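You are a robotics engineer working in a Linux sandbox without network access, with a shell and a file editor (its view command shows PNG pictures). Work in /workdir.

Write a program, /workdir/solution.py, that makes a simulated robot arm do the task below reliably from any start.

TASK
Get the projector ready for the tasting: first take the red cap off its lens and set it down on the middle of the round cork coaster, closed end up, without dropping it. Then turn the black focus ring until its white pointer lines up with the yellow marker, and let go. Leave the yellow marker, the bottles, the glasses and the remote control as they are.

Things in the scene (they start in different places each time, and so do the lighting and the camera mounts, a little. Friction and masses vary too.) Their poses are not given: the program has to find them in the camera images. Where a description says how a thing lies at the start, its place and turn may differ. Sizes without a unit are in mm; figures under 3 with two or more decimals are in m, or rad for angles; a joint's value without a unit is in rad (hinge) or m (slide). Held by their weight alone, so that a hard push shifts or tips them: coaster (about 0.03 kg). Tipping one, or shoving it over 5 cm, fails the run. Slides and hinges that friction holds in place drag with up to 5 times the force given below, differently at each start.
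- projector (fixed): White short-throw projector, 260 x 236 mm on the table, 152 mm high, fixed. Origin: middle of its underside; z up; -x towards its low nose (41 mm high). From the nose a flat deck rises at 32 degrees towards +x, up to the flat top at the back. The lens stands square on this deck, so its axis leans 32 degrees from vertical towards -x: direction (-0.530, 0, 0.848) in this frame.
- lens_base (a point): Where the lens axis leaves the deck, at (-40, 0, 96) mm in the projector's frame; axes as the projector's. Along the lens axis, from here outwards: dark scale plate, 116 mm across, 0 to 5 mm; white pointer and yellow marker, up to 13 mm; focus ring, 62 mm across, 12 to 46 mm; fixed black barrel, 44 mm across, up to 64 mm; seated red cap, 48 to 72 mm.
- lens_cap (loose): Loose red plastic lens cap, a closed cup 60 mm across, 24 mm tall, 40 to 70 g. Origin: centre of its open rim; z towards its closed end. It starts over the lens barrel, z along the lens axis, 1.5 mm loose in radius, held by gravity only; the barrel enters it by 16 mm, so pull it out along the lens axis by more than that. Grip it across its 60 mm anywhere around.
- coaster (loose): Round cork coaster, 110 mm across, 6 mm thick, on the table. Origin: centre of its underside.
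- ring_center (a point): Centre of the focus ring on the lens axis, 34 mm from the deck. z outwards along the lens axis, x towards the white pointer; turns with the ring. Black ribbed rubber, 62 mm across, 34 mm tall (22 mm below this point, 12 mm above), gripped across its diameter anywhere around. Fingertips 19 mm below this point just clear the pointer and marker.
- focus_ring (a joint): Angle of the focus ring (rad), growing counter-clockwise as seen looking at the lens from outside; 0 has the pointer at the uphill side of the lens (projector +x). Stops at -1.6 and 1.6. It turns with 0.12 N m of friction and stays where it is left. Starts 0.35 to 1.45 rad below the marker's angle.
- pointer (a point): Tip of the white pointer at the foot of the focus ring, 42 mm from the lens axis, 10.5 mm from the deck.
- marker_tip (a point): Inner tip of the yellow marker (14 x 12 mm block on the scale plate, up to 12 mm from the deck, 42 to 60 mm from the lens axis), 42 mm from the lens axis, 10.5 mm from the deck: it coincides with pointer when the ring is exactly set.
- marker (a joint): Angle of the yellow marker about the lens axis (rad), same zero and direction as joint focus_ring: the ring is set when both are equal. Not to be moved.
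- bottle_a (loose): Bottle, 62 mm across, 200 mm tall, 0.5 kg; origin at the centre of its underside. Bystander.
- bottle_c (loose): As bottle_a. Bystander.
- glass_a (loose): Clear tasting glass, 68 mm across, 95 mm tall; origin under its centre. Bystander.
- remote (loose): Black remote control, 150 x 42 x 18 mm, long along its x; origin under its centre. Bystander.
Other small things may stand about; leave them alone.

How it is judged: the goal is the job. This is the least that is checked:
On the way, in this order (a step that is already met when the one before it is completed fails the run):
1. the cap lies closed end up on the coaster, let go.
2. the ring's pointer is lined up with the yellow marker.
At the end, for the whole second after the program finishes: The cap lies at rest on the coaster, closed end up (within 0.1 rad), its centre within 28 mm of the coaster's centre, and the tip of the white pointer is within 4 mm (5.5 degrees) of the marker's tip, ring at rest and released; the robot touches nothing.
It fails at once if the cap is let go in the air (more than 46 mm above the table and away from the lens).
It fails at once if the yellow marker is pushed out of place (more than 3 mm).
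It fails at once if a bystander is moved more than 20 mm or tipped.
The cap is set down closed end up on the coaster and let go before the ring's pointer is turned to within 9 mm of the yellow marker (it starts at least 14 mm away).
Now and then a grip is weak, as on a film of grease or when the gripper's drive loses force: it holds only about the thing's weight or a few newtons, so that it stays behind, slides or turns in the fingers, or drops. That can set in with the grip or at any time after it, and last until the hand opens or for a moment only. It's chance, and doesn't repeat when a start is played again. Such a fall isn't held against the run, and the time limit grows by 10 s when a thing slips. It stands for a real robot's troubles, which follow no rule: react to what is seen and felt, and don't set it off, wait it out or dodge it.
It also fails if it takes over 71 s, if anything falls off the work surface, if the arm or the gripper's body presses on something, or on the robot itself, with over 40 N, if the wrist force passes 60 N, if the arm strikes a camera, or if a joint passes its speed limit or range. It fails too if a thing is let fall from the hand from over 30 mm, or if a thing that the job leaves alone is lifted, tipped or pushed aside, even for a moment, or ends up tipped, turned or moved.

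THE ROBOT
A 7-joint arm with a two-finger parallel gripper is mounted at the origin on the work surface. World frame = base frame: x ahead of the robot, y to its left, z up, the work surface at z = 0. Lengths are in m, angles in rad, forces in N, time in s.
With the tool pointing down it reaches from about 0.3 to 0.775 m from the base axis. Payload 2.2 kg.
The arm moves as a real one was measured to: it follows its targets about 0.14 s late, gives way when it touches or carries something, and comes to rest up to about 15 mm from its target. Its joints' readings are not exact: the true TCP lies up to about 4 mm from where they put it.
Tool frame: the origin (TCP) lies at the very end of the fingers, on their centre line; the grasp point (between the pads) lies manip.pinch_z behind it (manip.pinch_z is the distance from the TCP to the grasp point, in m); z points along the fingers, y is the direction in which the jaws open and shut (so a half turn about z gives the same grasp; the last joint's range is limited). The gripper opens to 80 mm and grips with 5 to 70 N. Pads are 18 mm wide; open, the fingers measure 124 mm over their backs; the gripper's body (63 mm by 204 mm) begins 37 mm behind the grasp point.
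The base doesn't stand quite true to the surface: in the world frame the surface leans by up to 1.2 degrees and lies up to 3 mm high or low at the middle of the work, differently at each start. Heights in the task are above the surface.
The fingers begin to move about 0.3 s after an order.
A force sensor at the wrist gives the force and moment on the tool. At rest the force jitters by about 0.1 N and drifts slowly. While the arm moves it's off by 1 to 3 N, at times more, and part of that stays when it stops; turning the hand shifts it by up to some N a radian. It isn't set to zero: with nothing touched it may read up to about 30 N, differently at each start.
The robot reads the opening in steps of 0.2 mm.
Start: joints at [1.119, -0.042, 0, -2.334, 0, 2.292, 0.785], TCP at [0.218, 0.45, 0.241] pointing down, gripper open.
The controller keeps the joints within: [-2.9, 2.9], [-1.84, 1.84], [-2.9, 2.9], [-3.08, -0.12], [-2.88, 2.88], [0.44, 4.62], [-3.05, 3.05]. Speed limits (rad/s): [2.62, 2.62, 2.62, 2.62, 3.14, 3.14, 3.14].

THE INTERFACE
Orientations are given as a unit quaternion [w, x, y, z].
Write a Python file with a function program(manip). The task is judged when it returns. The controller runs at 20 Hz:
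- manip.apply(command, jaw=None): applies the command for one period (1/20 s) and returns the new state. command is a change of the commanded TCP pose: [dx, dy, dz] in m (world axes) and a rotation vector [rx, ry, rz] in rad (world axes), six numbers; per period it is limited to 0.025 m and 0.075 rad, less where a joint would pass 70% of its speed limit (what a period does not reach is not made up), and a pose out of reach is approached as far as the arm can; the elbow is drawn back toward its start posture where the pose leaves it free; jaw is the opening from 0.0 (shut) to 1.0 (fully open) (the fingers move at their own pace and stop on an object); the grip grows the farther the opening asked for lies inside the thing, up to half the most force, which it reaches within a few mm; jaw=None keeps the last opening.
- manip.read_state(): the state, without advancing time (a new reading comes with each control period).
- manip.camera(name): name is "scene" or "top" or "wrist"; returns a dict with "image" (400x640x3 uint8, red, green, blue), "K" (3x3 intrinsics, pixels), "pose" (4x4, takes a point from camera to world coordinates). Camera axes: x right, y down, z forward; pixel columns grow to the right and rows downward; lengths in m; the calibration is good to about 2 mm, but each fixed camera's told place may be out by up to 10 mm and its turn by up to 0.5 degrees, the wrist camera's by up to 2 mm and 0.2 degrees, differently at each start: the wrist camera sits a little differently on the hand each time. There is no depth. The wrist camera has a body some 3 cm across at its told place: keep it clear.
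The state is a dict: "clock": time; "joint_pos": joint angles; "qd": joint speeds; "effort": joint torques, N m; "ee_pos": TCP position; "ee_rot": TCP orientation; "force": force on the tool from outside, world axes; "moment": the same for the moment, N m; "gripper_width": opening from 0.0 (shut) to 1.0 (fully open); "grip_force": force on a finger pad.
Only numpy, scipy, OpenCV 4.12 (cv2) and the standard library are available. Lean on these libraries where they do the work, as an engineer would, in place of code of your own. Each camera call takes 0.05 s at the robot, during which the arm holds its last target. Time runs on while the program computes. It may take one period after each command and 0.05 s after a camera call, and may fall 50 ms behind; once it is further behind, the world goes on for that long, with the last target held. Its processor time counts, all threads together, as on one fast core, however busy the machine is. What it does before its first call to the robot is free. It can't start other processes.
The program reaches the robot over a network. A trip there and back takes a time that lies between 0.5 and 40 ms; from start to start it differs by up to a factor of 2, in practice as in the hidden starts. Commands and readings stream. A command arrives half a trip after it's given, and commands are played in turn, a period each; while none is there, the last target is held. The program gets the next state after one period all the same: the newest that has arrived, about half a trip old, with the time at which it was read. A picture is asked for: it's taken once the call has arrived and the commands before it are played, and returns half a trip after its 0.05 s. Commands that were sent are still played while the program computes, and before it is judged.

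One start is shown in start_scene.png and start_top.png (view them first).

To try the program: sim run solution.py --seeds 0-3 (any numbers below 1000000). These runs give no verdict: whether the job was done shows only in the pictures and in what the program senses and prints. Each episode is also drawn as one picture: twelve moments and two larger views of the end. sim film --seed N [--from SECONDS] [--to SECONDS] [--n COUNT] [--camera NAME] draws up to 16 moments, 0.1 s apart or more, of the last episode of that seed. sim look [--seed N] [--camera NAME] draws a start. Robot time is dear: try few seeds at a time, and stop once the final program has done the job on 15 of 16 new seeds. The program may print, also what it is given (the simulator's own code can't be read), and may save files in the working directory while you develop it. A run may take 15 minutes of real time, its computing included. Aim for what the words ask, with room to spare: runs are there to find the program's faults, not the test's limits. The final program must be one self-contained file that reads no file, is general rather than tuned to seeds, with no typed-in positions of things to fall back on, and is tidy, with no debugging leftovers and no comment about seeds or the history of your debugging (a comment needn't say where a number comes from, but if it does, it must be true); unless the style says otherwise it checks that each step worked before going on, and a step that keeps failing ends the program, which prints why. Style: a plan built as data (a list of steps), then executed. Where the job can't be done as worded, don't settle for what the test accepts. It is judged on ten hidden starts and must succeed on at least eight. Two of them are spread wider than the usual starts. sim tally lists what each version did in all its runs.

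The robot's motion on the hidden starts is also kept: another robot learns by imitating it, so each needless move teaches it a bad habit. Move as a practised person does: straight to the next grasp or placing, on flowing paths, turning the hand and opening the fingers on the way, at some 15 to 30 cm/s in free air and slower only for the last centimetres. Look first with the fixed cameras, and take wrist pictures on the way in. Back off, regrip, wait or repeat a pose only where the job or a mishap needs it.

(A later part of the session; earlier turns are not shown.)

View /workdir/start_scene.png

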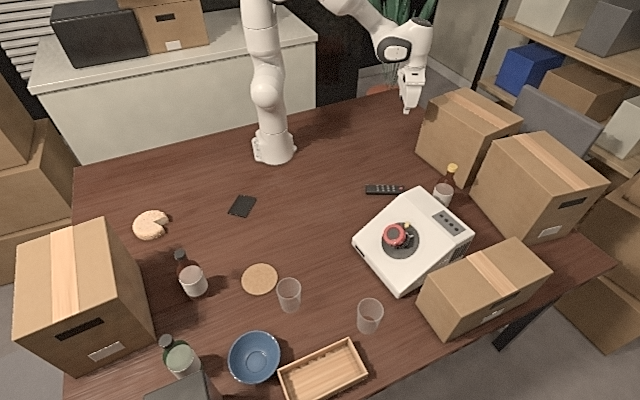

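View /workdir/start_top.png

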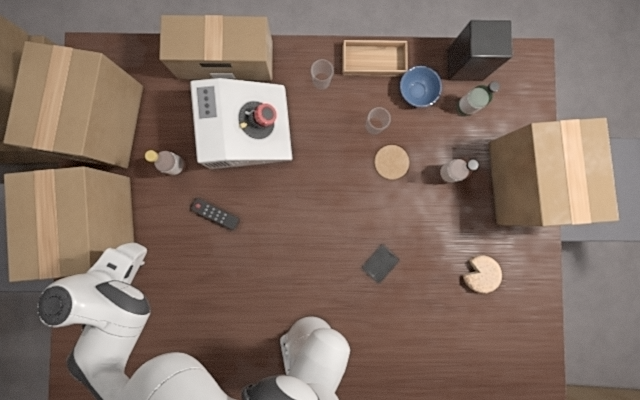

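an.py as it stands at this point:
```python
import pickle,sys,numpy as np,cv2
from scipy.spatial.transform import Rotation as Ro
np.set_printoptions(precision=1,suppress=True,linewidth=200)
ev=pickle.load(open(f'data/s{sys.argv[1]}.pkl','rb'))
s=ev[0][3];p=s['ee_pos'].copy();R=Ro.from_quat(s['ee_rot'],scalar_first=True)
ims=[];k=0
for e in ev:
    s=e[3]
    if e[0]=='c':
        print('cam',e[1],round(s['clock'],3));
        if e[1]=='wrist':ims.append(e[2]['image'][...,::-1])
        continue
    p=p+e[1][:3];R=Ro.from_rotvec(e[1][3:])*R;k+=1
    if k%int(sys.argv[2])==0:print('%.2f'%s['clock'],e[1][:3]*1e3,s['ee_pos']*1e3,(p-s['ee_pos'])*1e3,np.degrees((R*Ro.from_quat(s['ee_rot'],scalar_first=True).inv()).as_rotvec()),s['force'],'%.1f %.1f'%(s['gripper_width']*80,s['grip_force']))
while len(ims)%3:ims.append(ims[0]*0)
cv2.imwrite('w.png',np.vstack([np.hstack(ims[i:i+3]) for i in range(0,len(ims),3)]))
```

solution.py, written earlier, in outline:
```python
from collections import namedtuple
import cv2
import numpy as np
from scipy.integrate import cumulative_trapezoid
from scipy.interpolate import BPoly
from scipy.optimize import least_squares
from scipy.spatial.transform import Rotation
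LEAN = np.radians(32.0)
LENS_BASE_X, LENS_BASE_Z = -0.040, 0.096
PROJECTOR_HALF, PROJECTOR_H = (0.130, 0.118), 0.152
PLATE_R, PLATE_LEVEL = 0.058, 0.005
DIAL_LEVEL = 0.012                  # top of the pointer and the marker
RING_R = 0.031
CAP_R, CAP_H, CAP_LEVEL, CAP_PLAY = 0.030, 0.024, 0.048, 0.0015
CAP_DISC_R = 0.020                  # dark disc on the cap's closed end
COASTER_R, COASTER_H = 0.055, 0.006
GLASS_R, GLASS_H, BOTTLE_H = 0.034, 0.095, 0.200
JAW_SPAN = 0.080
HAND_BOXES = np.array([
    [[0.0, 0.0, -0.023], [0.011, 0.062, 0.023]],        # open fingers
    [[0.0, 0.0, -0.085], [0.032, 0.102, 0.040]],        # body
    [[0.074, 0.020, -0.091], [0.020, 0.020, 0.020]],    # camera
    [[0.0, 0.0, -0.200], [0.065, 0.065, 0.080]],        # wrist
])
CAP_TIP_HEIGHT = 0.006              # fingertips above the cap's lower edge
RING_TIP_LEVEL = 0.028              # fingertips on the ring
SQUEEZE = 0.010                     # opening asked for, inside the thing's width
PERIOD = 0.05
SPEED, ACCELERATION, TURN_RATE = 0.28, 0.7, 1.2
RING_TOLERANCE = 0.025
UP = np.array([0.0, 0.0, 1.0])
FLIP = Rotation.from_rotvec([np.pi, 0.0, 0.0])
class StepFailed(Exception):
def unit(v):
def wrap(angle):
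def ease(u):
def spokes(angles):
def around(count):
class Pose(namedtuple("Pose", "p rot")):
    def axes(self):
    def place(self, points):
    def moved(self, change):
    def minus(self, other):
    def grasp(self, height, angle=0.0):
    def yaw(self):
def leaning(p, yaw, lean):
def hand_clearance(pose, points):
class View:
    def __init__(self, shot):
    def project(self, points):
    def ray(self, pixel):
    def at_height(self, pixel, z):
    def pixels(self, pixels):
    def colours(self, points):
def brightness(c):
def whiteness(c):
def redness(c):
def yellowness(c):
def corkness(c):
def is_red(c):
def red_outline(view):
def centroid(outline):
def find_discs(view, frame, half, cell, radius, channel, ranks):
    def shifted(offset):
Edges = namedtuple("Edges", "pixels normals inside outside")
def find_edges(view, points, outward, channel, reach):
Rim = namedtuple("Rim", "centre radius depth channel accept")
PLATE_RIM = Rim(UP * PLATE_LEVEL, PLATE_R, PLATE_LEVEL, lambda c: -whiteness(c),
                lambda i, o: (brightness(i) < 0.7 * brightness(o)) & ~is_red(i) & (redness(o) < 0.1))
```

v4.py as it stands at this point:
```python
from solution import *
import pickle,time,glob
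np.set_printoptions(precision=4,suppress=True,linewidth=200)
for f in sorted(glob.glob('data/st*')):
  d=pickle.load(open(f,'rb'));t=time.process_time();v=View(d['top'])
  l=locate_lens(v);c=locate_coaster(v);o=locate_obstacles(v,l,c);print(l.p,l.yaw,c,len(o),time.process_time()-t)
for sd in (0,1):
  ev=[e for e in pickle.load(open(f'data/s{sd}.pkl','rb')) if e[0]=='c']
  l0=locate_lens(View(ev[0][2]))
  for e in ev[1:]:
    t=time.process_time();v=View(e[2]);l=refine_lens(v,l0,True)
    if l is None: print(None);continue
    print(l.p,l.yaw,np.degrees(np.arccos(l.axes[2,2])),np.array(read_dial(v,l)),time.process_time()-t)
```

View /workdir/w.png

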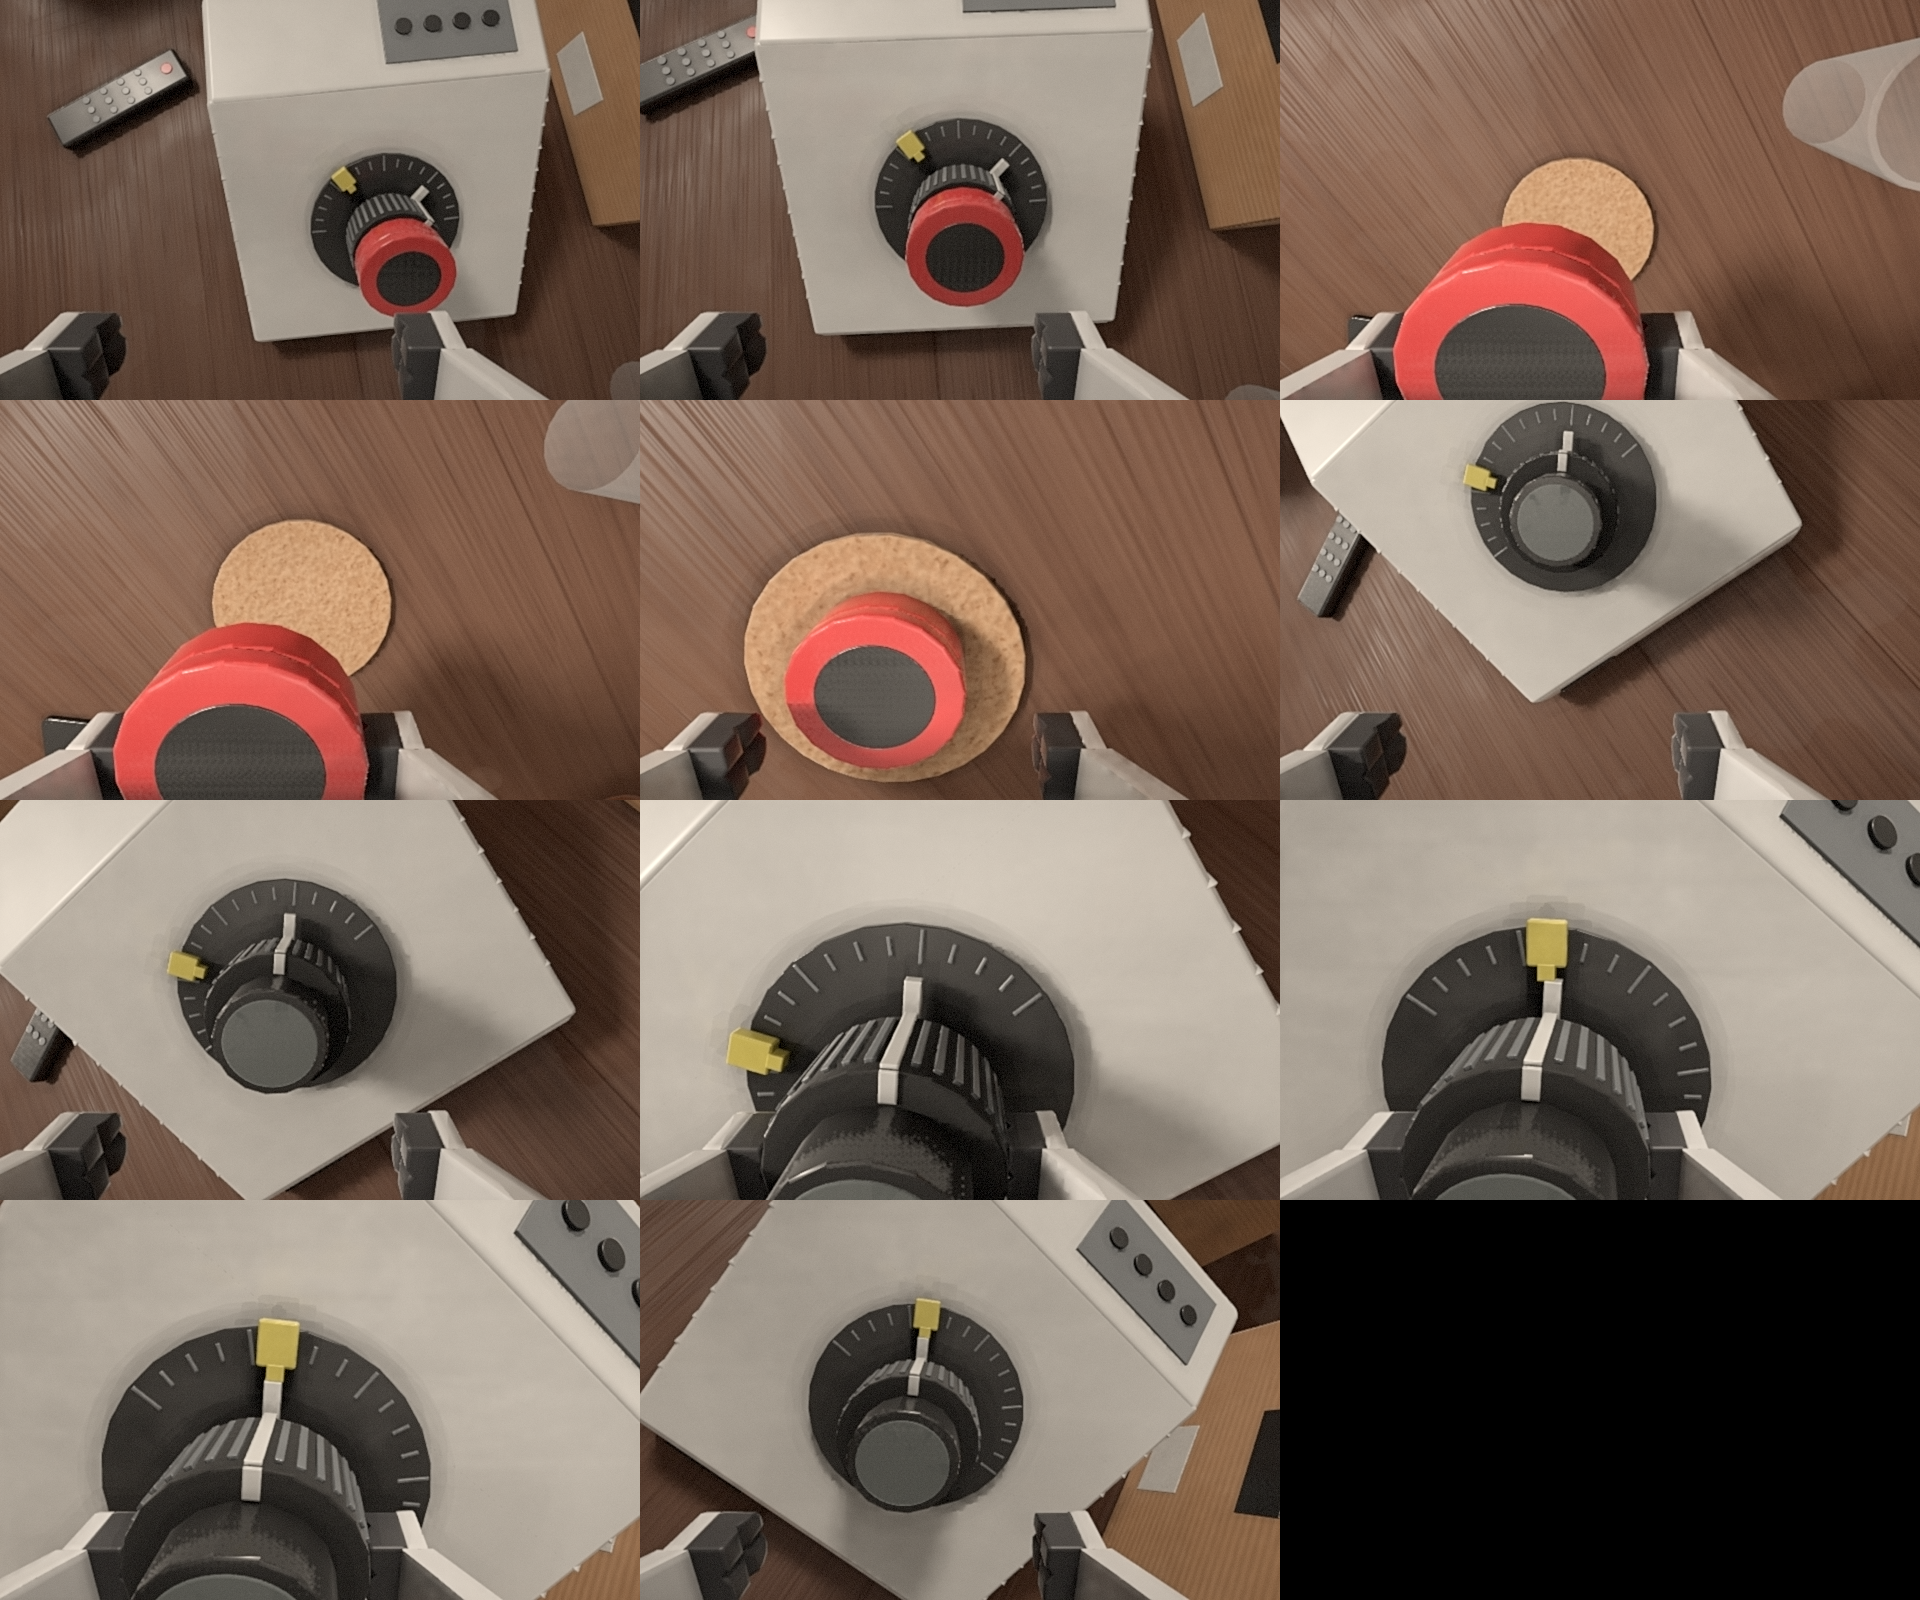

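```bash
cd /workdir; cat > v5.py <<'E'
from solution import *
import solution as S
import pickle,time,glob
np.set_printoptions(precision=2,suppress=True,linewidth=200)
L=[]
for sd in (0,1):
  ev=[e for e in pickle.load(open(f'data/s{sd}.pkl','rb')) if e[0]=='c']
  ee=[e for e in pickle.load(open(f'data/e{sd}.pkl','rb')) if e[0]=='c']
  l0=locate_lens(View(ev[0][2]));l0=refine_lens(View(ev[2][2]),l0,True)
  for name,es in (('cap',ee[3:7]+ev[1:3]),('bare',ev[6:8]+ev[-1:])):
    obs=[]
    for e in es:
      v=View(e[2]);o=around(96)
      rims=[PLATE_RIM,SEATED_DISC_RIM if name=='cap' else Rim(UP*.064,.018,0,brightness,lambda i,o:brightness(i)>brightness(o)+15)]
      for k,r in enumerate(rims):
        loc=r.centre+r.radius*o
        w=((v.eye-l0.place(loc))*(o@l0.axes)).sum(1)>0
        E=find_edges(v,l0.place(loc),o@l0.axes,r.channel,8);g=r.accept(E.inside,E.outside)
        obs.append((v,k,o[g],w[g],E.pixels[g],E.normals[g]))
    def f(x):
      fr=leaning(x[:3],x[3],x[4]);out=[]
      for v,k,o,w,p,n in obs:
        loc=(o*x[5]+np.outer(~w,UP*.005)) if k==0 else o*x[6]+[-.0015*(name=='cap'),0,x[7]]
        out.append(((v.project(fr.place(loc))-p)*n).sum(1))
      return np.concatenate(out)
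    r=least_squares(f,np.r_[l0.p,l0.yaw,LEAN,.058,.02,.07],loss='cauchy',f_scale=.4,x_scale=.01)
    print(name,r.x[:3]*1e3,np.degrees(r.x[3:5]),r.x[5:]*1e3,np.median(abs(r.fun)))
  for e in (ee[6],ev[7]):
    v=View(e[2]);fr=leaning(r.x[:3],r.x[3],r.x[4]);im=cv2.resize(e[2]['image'][...,::-1],None,fx=3,fy=3,interpolation=cv2.INTER_CUBIC)
    for rad,h in ((.058,0),(.058,.005),(.031,.046),(.03,.072),(.02,.072),(.022,.064)):
      for p in v.project(fr.place(around(48)*rad+UP*h)):cv2.circle(im,tuple(np.int32(p*3+1)),1,(0,255,0),-1)
    L.append(im[200:1150,350:1300])
cv2.imwrite('t.png',np.vstack([np.hstack(L[:2]),np.hstack(L[2:])]))
E
python3 v5.py; python3 an.py 0 1 | sed -n 75,92p;  python3 an.py 1 1 | sed -n 52,86p
```

View /workdir/t.png

```text
cap [593.89 160.77 100.97] [86.26 32.92] [57.68 18.87 72.49] 0.3197281532189876
bare [593.64 159.13 104.33] [86.65 32.16] [56.68 17.93 63.5 ] 0.6606883008507166
cap [512.79 177.19  94.97] [114.83  32.38] [57.71 18.88 72.96] 0.26093571701382906
bare [513.28 175.66  99.05] [114.75  32.54] [56.57 17.78 63.78] 0.4154376598802346
3.81 [-0.6 -0.5  0.3] [595.2 133.7 140.2] [-3.1 -2.7  2. ] [-0.6 -0.5  0.5] [  4.2   9.  -14.8] 80.0 0.0
3.86 [-0.7 -0.6  0.3] [595.3 133.9 139.9] [-4.  -3.5  2.6] [-0.9 -0.4  0.6] [  4.2   9.1 -14.6] 80.0 0.0
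3.91 [-0.7 -0.5  0.4] [595.3 133.7 139.5] [-4.7 -3.8  3.4] [-1.  -0.2  0.6] [  4.4   9.2 -14.8] 77.8 0.0
3.96 [-0.6 -0.2  0.5] [595.2 133.3 139.1] [-5.2 -3.5  4.3] [-0.9 -0.1  0.5] [  4.1   9.2 -14.7] 73.9 0.0
4.01 [-0.5 -0.   0.6] [595.1 132.7 138.7] [-5.6 -3.   5.4] [-0.9 -0.1  0.2] [  4.1   9.3 -14.6] 69.2 0.0
4.06 [-0.5  0.1  0.7] [593.7 132.8 138.2] [-4.8 -3.   6.6] [-0.9 -0.1 -0.1] [-5.6  7.9 -6.1] 64.4 5.1
4.11 [ 0.4 -0.2  0.9] [591.4 133.2 138.3] [-2.1 -3.6  7.4] [-1.1 -0.3 -0.7] [  9.1  11.3 -18.8] 60.1 35.1
4.16 [0. 0. 0.] [591.7 133.2 138.1] [-2.4 -3.6  7.5] [-1.  -0.2 -0.6] [ 0.9  6.2 -8.5] 60.1 35.0
4.21 [ 0.7 -0.1 -0.8] [591.6 133.2 138.2] [-1.6 -3.6  6.6] [-0.7 -0.3 -0.4] [  4.2   9.7 -14.8] 60.1 35.0
4.26 [ 0.  -0.5  0.7] [591.6 133.2 138.2] [-1.6 -4.1  7.3] [-0.8 -0.3 -0.5] [  3.2   9.2 -13.4] 60.1 35.0
4.31 [-0.1 -0.6  0.9] [591.6 133.1 138.2] [-1.6 -4.7  8.2] [-0.9 -0.3 -0.5] [  3.6  10.  -14. ] 60.1 35.0
4.36 [-0.  -0.7  1.1] [591.6 133.1 138.2] [-1.7 -5.4  9.3] [-1.1 -0.4 -0.5] [  3.7  10.7 -14.8] 60.1 35.0
4.41 [-0.2 -2.3  3.4] [591.6 133.1 138.2] [-1.9 -7.7 12.6] [-1.1 -0.4 -0.6] [  4.2  11.5 -15.8] 60.1 35.0
4.46 [-0.2 -2.8  4.1] [591.7 132.7 138.3] [ -2.1 -10.1  16.5] [-1.1 -0.4 -0.7] [  2.6  10.5 -16. ] 60.5 14.7
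4.51 [-0.3 -3.3  5. ] [592.  131.3 139.1] [ -2.7 -12.   20.8] [-0.9 -0.3 -0.8] [  4.1  10.2 -15.6] 60.5 6.7
4.56 [-0.4 -3.6  5.8] [592.7 128.8 141.1] [ -3.8 -13.2  24.6] [-0.7 -0.2 -0.8] [ -0.1  14.8 -15.1] 59.7 35.0
4.61 [-0.6 -4.   6.3] [592.7 127.2 144.1] [ -4.4 -15.5  27.9] [-0.6 -0.1 -0.9] [  0.5  11.9 -16.2] 59.6 35.0
4.66 [-0.7 -5.3  6.8] [592.6 124.7 147.8] [ -5.  -18.3  31. ] [-0.4 -0.1 -1. ] [  1.   11.5 -16.4] 59.6 35.0
2.61 [-0.6  2.  -3.2] [529.2 134.4 166.2] [ 5.  10.  -8.5] [ 2.  -0.7 -0.2] [ 2.  -7.9 -4.3] 80.0 0.0
2.66 [-0.4  1.5 -2.5] [528.6 137.7 159.2] [ 5.1  8.1 -4. ] [ 2.  -1.2 -0.6] [ 2.2 -7.9 -4.4] 80.0 0.0
2.71 [-0.4  1.1 -1.9] [528.4 140.7 153.9] [ 4.8  6.2 -0.7] [ 1.9 -1.4 -0.8] [ 1.7 -8.6 -5.1] 80.0 0.0
2.76 [-0.6  0.9 -1.8] [528.8 143.2 150.4] [3.9 4.6 1.1] [ 1.9 -1.5 -0.9] [ 1.4 -8.1 -4.4] 80.0 0.0
2.81 [-0.9  0.7 -2. ] [529.5 145.3 148.4] [2.3 3.3 1.1] [ 1.9 -1.5 -1. ] [ 1.7 -7.9 -4.5] 80.0 0.0
2.86 [-1.3  0.6 -2.5] [530.3 146.8 147.3] [ 0.2  2.4 -0.3] [ 1.8 -1.4 -1. ] [ 1.9 -7.7 -4.3] 80.0 0.0
2.91 [-1.5  0.4 -2.4] [531.  147.8 146.3] [-2.1  1.7 -1.7] [ 1.7 -1.2 -0.9] [ 1.8 -8.1 -3.9] 80.0 0.0
2.96 [-1.6  0.1 -1.8] [531.3 148.4 144.9] [-3.9  1.3 -2.2] [ 1.6 -1.1 -0.9] [ 1.6 -8.2 -3.8] 80.0 0.0
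3.01 [-1.4  0.5 -1.7] [531.  148.6 143.2] [-5.1  1.6 -2.2] [ 1.5 -1.  -0.8] [ 1.7 -8.1 -4.1] 80.0 0.0
3.06 [-1.1  0.6 -1.2] [530.2 148.6 141.1] [-5.4  2.2 -1.3] [ 1.4 -0.9 -0.7] [ 1.9 -8.5 -4.3] 80.0 0.0
3.11 [-0.8  0.8 -0.7] [529.2 148.7 139. ] [-5.2  2.8  0.1] [ 1.3 -1.  -0.6] [ 2.  -8.6 -4.4] 80.0 0.0
3.16 [-0.3  0.4  0.3] [528.2 149.  137. ] [-4.5  2.9  2.4] [ 1.2 -1.  -0.6] [ 2.1 -8.5 -4.4] 80.0 0.0
3.21 [-0.1  0.3  0.6] [527.4 149.5 135.3] [-3.8  2.7  4.7] [ 1.1 -1.1 -0.5] [ 2.1 -8.4 -5. ] 80.0 0.0
3.26 [-0.   0.   0.8] [526.9 150.2 134.1] [-3.4  2.   6.7] [ 1.  -1.2 -0.4] [ 1.9 -8.1 -4.6] 80.0 0.0
3.31 [-0.1 -0.2  0.9] [526.8 150.9 133.3] [-3.4  1.1  8.3] [ 0.8 -1.2 -0.3] [ 1.6 -8.  -4.5] 80.0 0.0
3.36 [-0.3 -0.4  0.8] [527.  151.7 133. ] [-3.9 -0.1  9.5] [ 0.6 -1.1 -0.3] [ 1.5 -8.1 -4.4] 80.0 0.0
3.41 [-0.5 -0.6  0.7] [527.4 152.3 133. ] [-4.7 -1.2 10.2] [ 0.3 -1.  -0.2] [ 1.9 -8.2 -4.3] 80.0 0.0
3.46 [-0.6 -0.6  0.5] [527.7 152.7 133.3] [-5.7 -2.3 10.4] [ 0.  -0.9 -0.1] [ 1.8 -8.2 -4.2] 80.0 0.0
3.51 [-0.7 -0.6  0.3] [528.1 153.  133.9] [-6.7 -3.3 10.1] [-0.4 -0.8  0. ] [ 1.7 -8.  -4.3] 77.8 0.0
3.56 [-0.8 -0.6  0.1] [528.2 153.  134.5] [-7.6 -3.9  9.5] [-0.7 -0.6  0.2] [ 2.  -8.1 -4.4] 73.9 0.0
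3.61 [-0.7 -0.5 -0.1] [528.1 152.6 135.1] [-8.1 -3.9  8.8] [-1.  -0.4  0.1] [ 2.  -8.  -4.5] 69.2 0.0
3.66 [-0.5 -0.2 -0.2] [527.6 151.9 135.6] [-8.2 -3.4  8.2] [-1.2 -0.3 -0. ] [ 1.6 -8.3 -4.6] 64.4 0.1
3.71 [-0.3  0.1 -0.2] [527.  151.3 135.8] [-7.8 -2.6  7.7] [-1.3 -0.1 -0.3] [ 1.9 -8.2 -4.9] 59.9 35.2
3.76 [0. 0. 0.] [526.3 150.7 135.9] [-7.2 -2.1  7.7] [-1.2 -0.1 -0.4] [ 2.  -8.2 -4.9] 59.7 35.0
3.81 [1.4 0.2 0.7] [525.8 150.5 135.8] [-5.2 -1.7  8.4] [-0.7 -0.3 -0.4] [ 1.7 -8.3 -4.8] 59.7 35.0
3.86 [ 0.6 -0.3  0.8] [525.7 150.7 135.9] [-4.5 -2.2  9.1] [-0.7 -0.3 -0.5] [ 1.7 -7.9 -5. ] 59.7 35.0
3.91 [ 0.5 -0.7  0.9] [525.7 150.9 136.1] [-4.1 -3.1  9.8] [-0.9 -0.2 -0.5] [ 1.6 -7.9 -4.8] 59.7 35.0
3.96 [ 0.4 -1.   1.2] [525.8 150.8 136.2] [-3.8 -4.  10.8] [-1.  -0.1 -0.5] [ 1.7 -7.8 -5.1] 59.7 35.0
4.01 [ 1.  -2.2  3.4] [525.9 150.3 136.6] [-2.8 -5.6 13.8] [-1.  -0.1 -0.6] [ 1.7 -7.6 -5.2] 59.7 35.0
4.06 [ 1.2 -2.4  4. ] [526.  149.3 137.2] [-1.7 -7.  17.1] [-1.  -0.2 -0.6] [ 1.9 -7.5 -5.2] 59.7 35.0
4.11 [ 1.5 -2.8  4.8] [526.4 148.4 138.7] [-0.7 -8.8 20.5] [-1.  -0.1 -0.5] [ 2.1 -6.4 -5.2] 59.7 35.0
4.16 [ 1.6 -3.5  5.5] [527.2 147.  140.9] [  0.2 -10.9  23.7] [-0.9  0.  -0.5] [ 2.1 -6.2 -4.8] 59.7 35.0
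4.21 [ 1.8 -4.   6.2] [528.2 145.1 144.1] [  1.  -13.1  26.8] [-0.7  0.2 -0.4] [ 1.8 -6.7 -5.1] 59.7 35.0
4.26 [ 1.7 -5.   6.8] [529.2 142.7 148.3] [  1.7 -15.6  29.3] [-0.6  0.5 -0.6] [ 1.8 -7.1 -5.1] 59.7 35.0
4.31 [ 1.6 -6.4  7.1] [530.5 139.  153.6] [  2.  -18.4  31.2] [-0.6  0.7 -1.2] [ 2.3 -7.4 -5.5] 59.7 35.0
```

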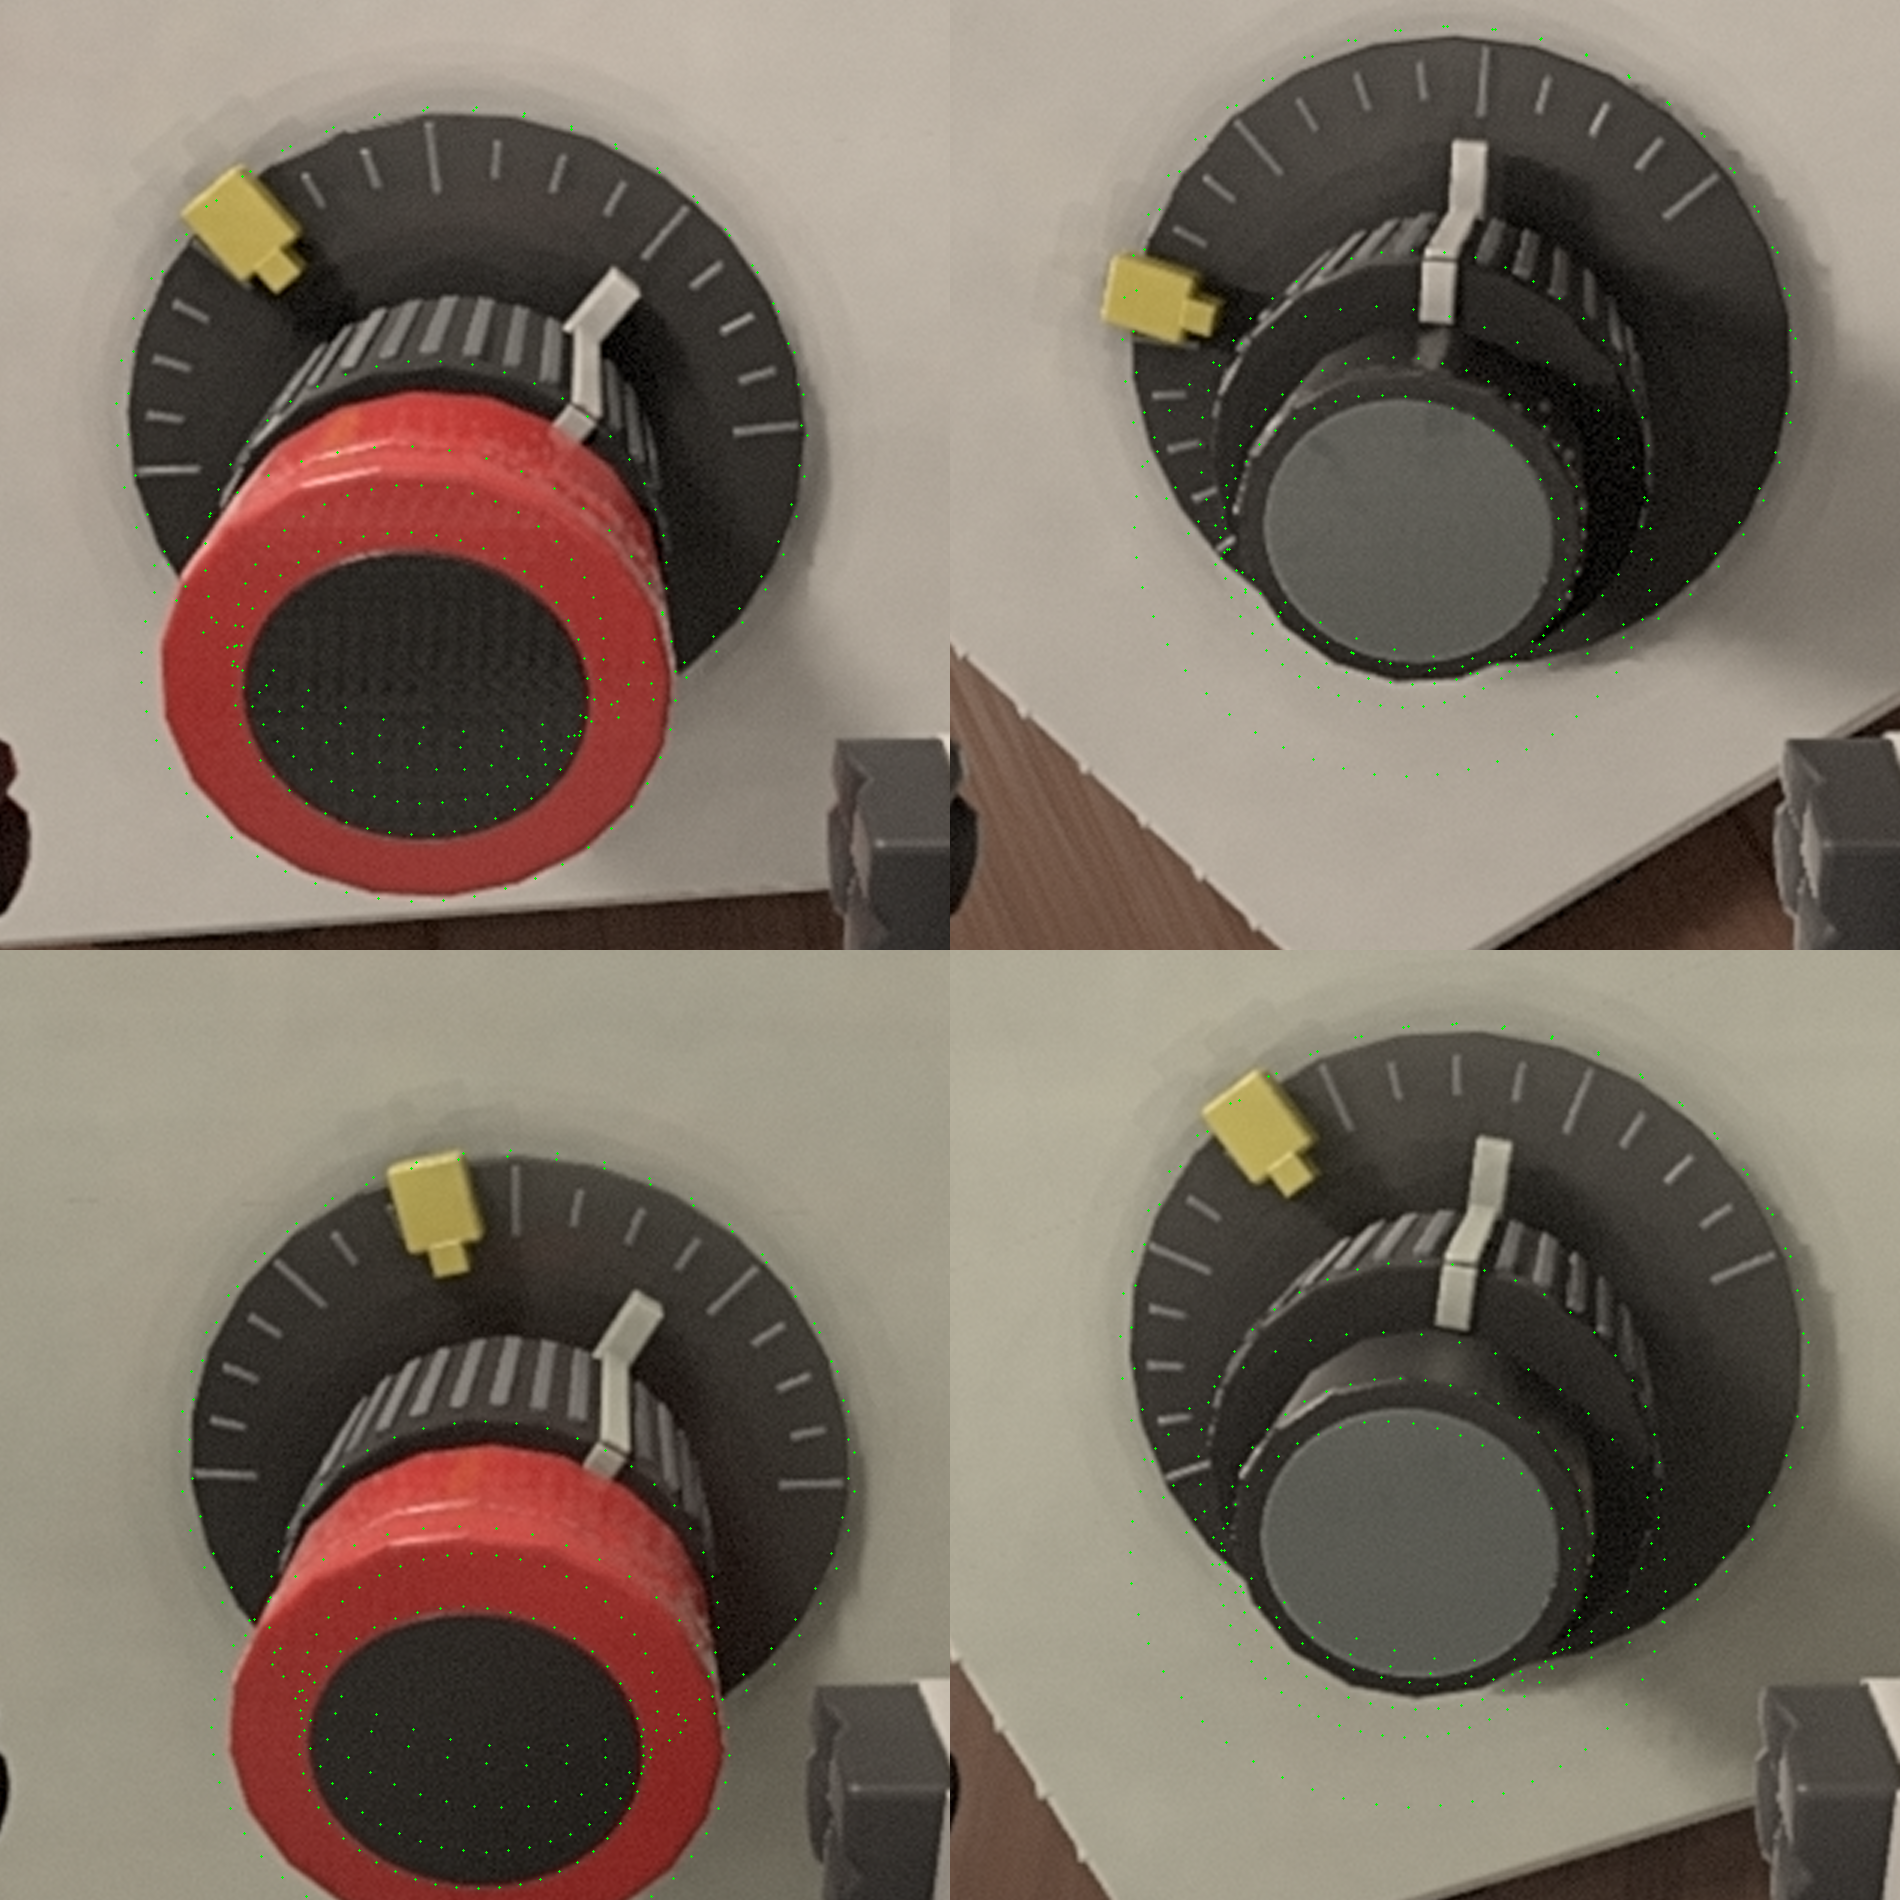

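```bash
cd /workdir; cat > idn.py <<'E'
import pickle,numpy as np
from scipy.optimize import least_squares
np.set_printoptions(precision=4,suppress=True)
def load(f,tmax):
    ev=pickle.load(open(f,'rb'));p=ev[0][3]['ee_pos'].copy();T=[0];C=[p.copy()];M=[p.copy()]
    for e in ev:
        if e[0]=='a':
            if e[3]['clock']>tmax:break
            p=p+e[1][:3];T.append(e[3]['clock']);C.append(p);M.append(e[3]['ee_pos'])
    return np.array(T),np.array(C),np.array(M)
def sim(T,C,x):
    d,lag,w,fr,off=x;dt=.004;t=np.arange(0,T[-1],dt)
    TT=np.c_[T-.049,T].ravel()[1:];CC=np.c_[np.r_[C[0],C[:-1]],C].ravel()[1:]
    r=np.interp(t-d,TT,CC);y=C[0];v=0;Y=[]
    for ri in r:
        f=w*w*(ri-y+off-lag*v)*dt+v;m=w*w*fr*dt
        v=0 if abs(f)<m else f-m*(1 if f>0 else -1)
        y+=v*dt;Y.append(y)
    return np.interp(T,t,Y)
for f,tm in(('e0',11),('e1',11),('s0',3.9),('s1',3.6),('s0',11.5),('s1',12)):
    T,C,M=load(f'data/{f}.pkl',tm)
    for a in range(3):
        r=least_squares(lambda x:sim(T,C[:,a],x)-M[:,a],[.02,.11,12,.003,0],x_scale=[.01,.01,1,.001,.001],diff_step=None,max_nfev=25)
        print(f,a,r.x,(r.fun.std()*1e3).round(1))
E
python3 idn.py
```

```text
e0 0 [-0.1593  0.2897 32.257   0.0027 -0.0005] 2.6
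e0 1 [-0.0292  0.1502  5.5117  0.0003  0.0014] 1.2
e0 2 [-0.133   0.2047  4.8875  0.0053 -0.0022] 1.5
e1 0 [-0.1673  0.2895 33.7068  0.0025 -0.0008] 2.6
e1 1 [-0.0715  0.181  -4.8271  0.0006  0.0018] 1.2
e1 2 [-0.1137  0.2044  5.2924  0.0049 -0.0026] 1.6
s0 0 [-0.1633  0.3067 14.2578  0.0038  0.0024] 6.0
s0 1 [-0.1003  0.1899  4.8688  0.0047  0.0032] 2.0
s0 2 [ 0.0354  0.1079  6.9946  0.0033 -0.0023] 0.7
s1 0 [-0.1373  0.2813 26.5262  0.0027  0.0021] 5.4
s1 1 [-0.1124  0.191   4.6111  0.0053  0.0032] 2.1
s1 2 [ 0.0832  0.0819  8.3549  0.0019 -0.0037] 1.9
s0 0 [-0.12    0.2487  5.8863  0.0055  0.0004] 6.4
s0 1 [0.0297 0.0911 8.4827 0.0036 0.0001] 3.0
s0 2 [-0.0372  0.1798  6.1991  0.0036 -0.0031] 3.5
s1 0 [-0.0958  0.2344 42.0237  0.0032  0.0017] 6.4
s1 1 [ 0.028   0.1006  9.2129  0.0029 -0.0001] 2.7
s1 2 [ 0.033   0.1281  8.912   0.0024 -0.0039] 3.4
/workdir/idn.py:16: RuntimeWarning: overflow encountered in scalar multiply
  f=w*w*(ri-y+off-lag*v)*dt+v;m=w*w*fr*dt
/workdir/idn.py:16: RuntimeWarning: invalid value encountered in scalar add
  f=w*w*(ri-y+off-lag*v)*dt+v;m=w*w*fr*dt
```

```bash
cd /workdir; cat > tune.py <<'E'
from solution import *
from scipy.optimize import minimize
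np.set_printoptions(precision=3,suppress=True)
rng=np.random.default_rng(0)
N=110;refs=[];gaps=[];ends=[];axs=[]
for k in range(60):
    lens=leaning([rng.uniform(.43,.63),rng.uniform(0,.22),.096],rng.uniform(.8,2.1),LEAN);ax=lens.axes[2]
    co=leaning([rng.uniform(.32,.48),rng.uniform(-.3,-.17),.006],1,0);st=leaning([.218,.45,.241],1.1,0).grasp(0)
    a,b,l,r=[(st,lens.grasp(.056),np.array([.001,-.001,.001]),.035*ax),(lens.grasp(.056),co.grasp(.016),.028*ax,UP*.07),(co.grasp(.008),lens.grasp(.028,-.5),UP*.07,.05*ax)][k%3]
    P=Path(a,b,l,r,0);n=int(P.duration/.05)+1
    R=[];G=[];lk=[.12,.06]
    for i in range(1,n+1):
        R.append(P.pose(i*.05).p);G.append(0)
        if lk and P.length-P.distance(i*.05)<lk[0]:lk.pop(0);R.append(R[-1]);G.append(1)
    pad=N-14-len(R);R=[a.p]*pad+R+[b.p]*14;G=[0]*pad+G+[0]*14
    refs.append(R);gaps.append(G);axs.append(unit(r))
refs=np.array(refs).transpose(1,0,2);gaps=np.array(gaps).T[...,None];axs=np.array(axs);sh=refs.shape[1:]
w=rng.uniform(6,10,sh);lag=rng.uniform(.09,.14,sh);fr=rng.uniform(.001,.005,sh);off=rng.uniform(-1,1,sh)*.004;dl=rng.uniform(.3,1.1,(sh[0],1))
def run(x,det=False,old=False):
    kp,ki,kd,ka,kf,w0,lag0,v0=x
    y=refs[0].copy();v=y*0;cmd=y.copy();pc=y.copy();ppc=y.copy();ex=y.copy();ev=y*0;I=y*0;pe=y*0;pr=y.copy();pm=y*0;acc=y*0;Y=[];C=[]
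    for r,g in zip(refs,gaps):
        m=r-pr;e=(ex-y);sc=1/(1+(np.linalg.norm(m,axis=1,keepdims=True)/(v0*.05))**2);e=np.clip(e*sc,-.01,.01)
        live=1-g
        I=I+ki*e*live;acc=acc+live*.4*((m-pm)/.0025-acc)
        c=r+I+kp*e+kd*(e-pe)+ka*acc+kf*np.tanh(m/.001)
        ppc=pc;pc=cmd;cmd=np.where(g,cmd,c);pe=np.where(g,pe,e);pm=np.where(g,pm,m)
        for s in range(1,6):
            u=s/5-dl;t=np.where(u>0,pc+(cmd-pc)*u,pc+(pc-ppc)*u)
            f=w*w*(t-y+off-lag*v)*.01+v;mm=w*w*fr*.01;v=np.sign(f)*np.maximum(abs(f)-mm,0);y=y+v*.01
        ev=ev+.05*w0*w0*(pr-ex-lag0*ev)/(1+.05*w0*w0*lag0);ex=ex+.05*ev
        pr=r;Y.append(y);C.append(cmd)
    Y=np.array(Y)-refs[-1];al=(Y*axs).sum(-1);lat=np.linalg.norm(Y-al[...,None]*axs,axis=-1)
    cl=(lat*(al<.025)*(np.linalg.norm(Y,axis=-1)<.05)).max(0);ov=np.maximum(-(al*(np.linalg.norm(Y,axis=-1)<.03)).min(0),0);fin=np.linalg.norm(Y[-5],axis=-1)
    rough=np.sqrt((np.diff(np.diff(C,axis=0)[-30:],axis=0)**2).mean())
    o=np.array([np.sqrt((z**2).mean()) for z in (cl,ov,fin)]+[rough])*1e3
    return (o,cl.max(),ov.max(),fin.max()) if det else o@[1,1,1,1]
x0=np.array([.5,.2,0,0,0,30,.11,.15]);print(run(x0,1))
for fix in ([],[3],[3,4],[2,3,4]):
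    sc=np.array([.3,.1,.5,.005,.002,3,.03,.1]);sc[fix]=0;b=np.array([.5,.15,0,0,0,9,.13,.2])
    r=minimize(lambda z:run(b+z*sc),np.zeros(8),method='Nelder-Mead',options=dict(maxfev=600,initial_simplex=np.vstack([np.zeros(8),np.eye(8)])))
    print(b+r.x*sc,run(b+r.x*sc,1))
E
time python3 tune.py
```

```text
(array([6.67 , 1.756, 2.128, 0.99 ]), np.float64(0.011502972389636226), np.float64(0.004473995280157977), np.float64(0.00480419784641777))
[ 1.277  0.242  3.041  0.004  0.002 10.486  0.155  0.095] (array([1.79 , 0.037, 0.713, 1.08 ]), np.float64(0.004230738278410243), np.float64(0.00020874483415825665), np.float64(0.001244731437799498))
[0.827 0.245 2.082 0.    0.001 7.22  0.197 0.132] (array([2.075, 0.142, 0.503, 0.889]), np.float64(0.00412612767049318), np.float64(0.0005107553608090544), np.float64(0.0012361383747942324))
[0.975 0.299 2.76  0.    0.    7.685 0.197 0.128] (array([1.93 , 0.2  , 0.497, 0.958]), np.float64(0.004031368651451243), np.float64(0.0006184766180736104), np.float64(0.001193201641208215))
[0.739 0.098 0.    0.    0.    8.002 0.18  0.192] (array([2.933, 0.353, 1.172, 0.809]), np.float64(0.005853215424895471), np.float64(0.0013603301858260627), np.float64(0.002270335967606927))

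real	0m53.116s
user	0m53.617s
sys	0m0.053s
```

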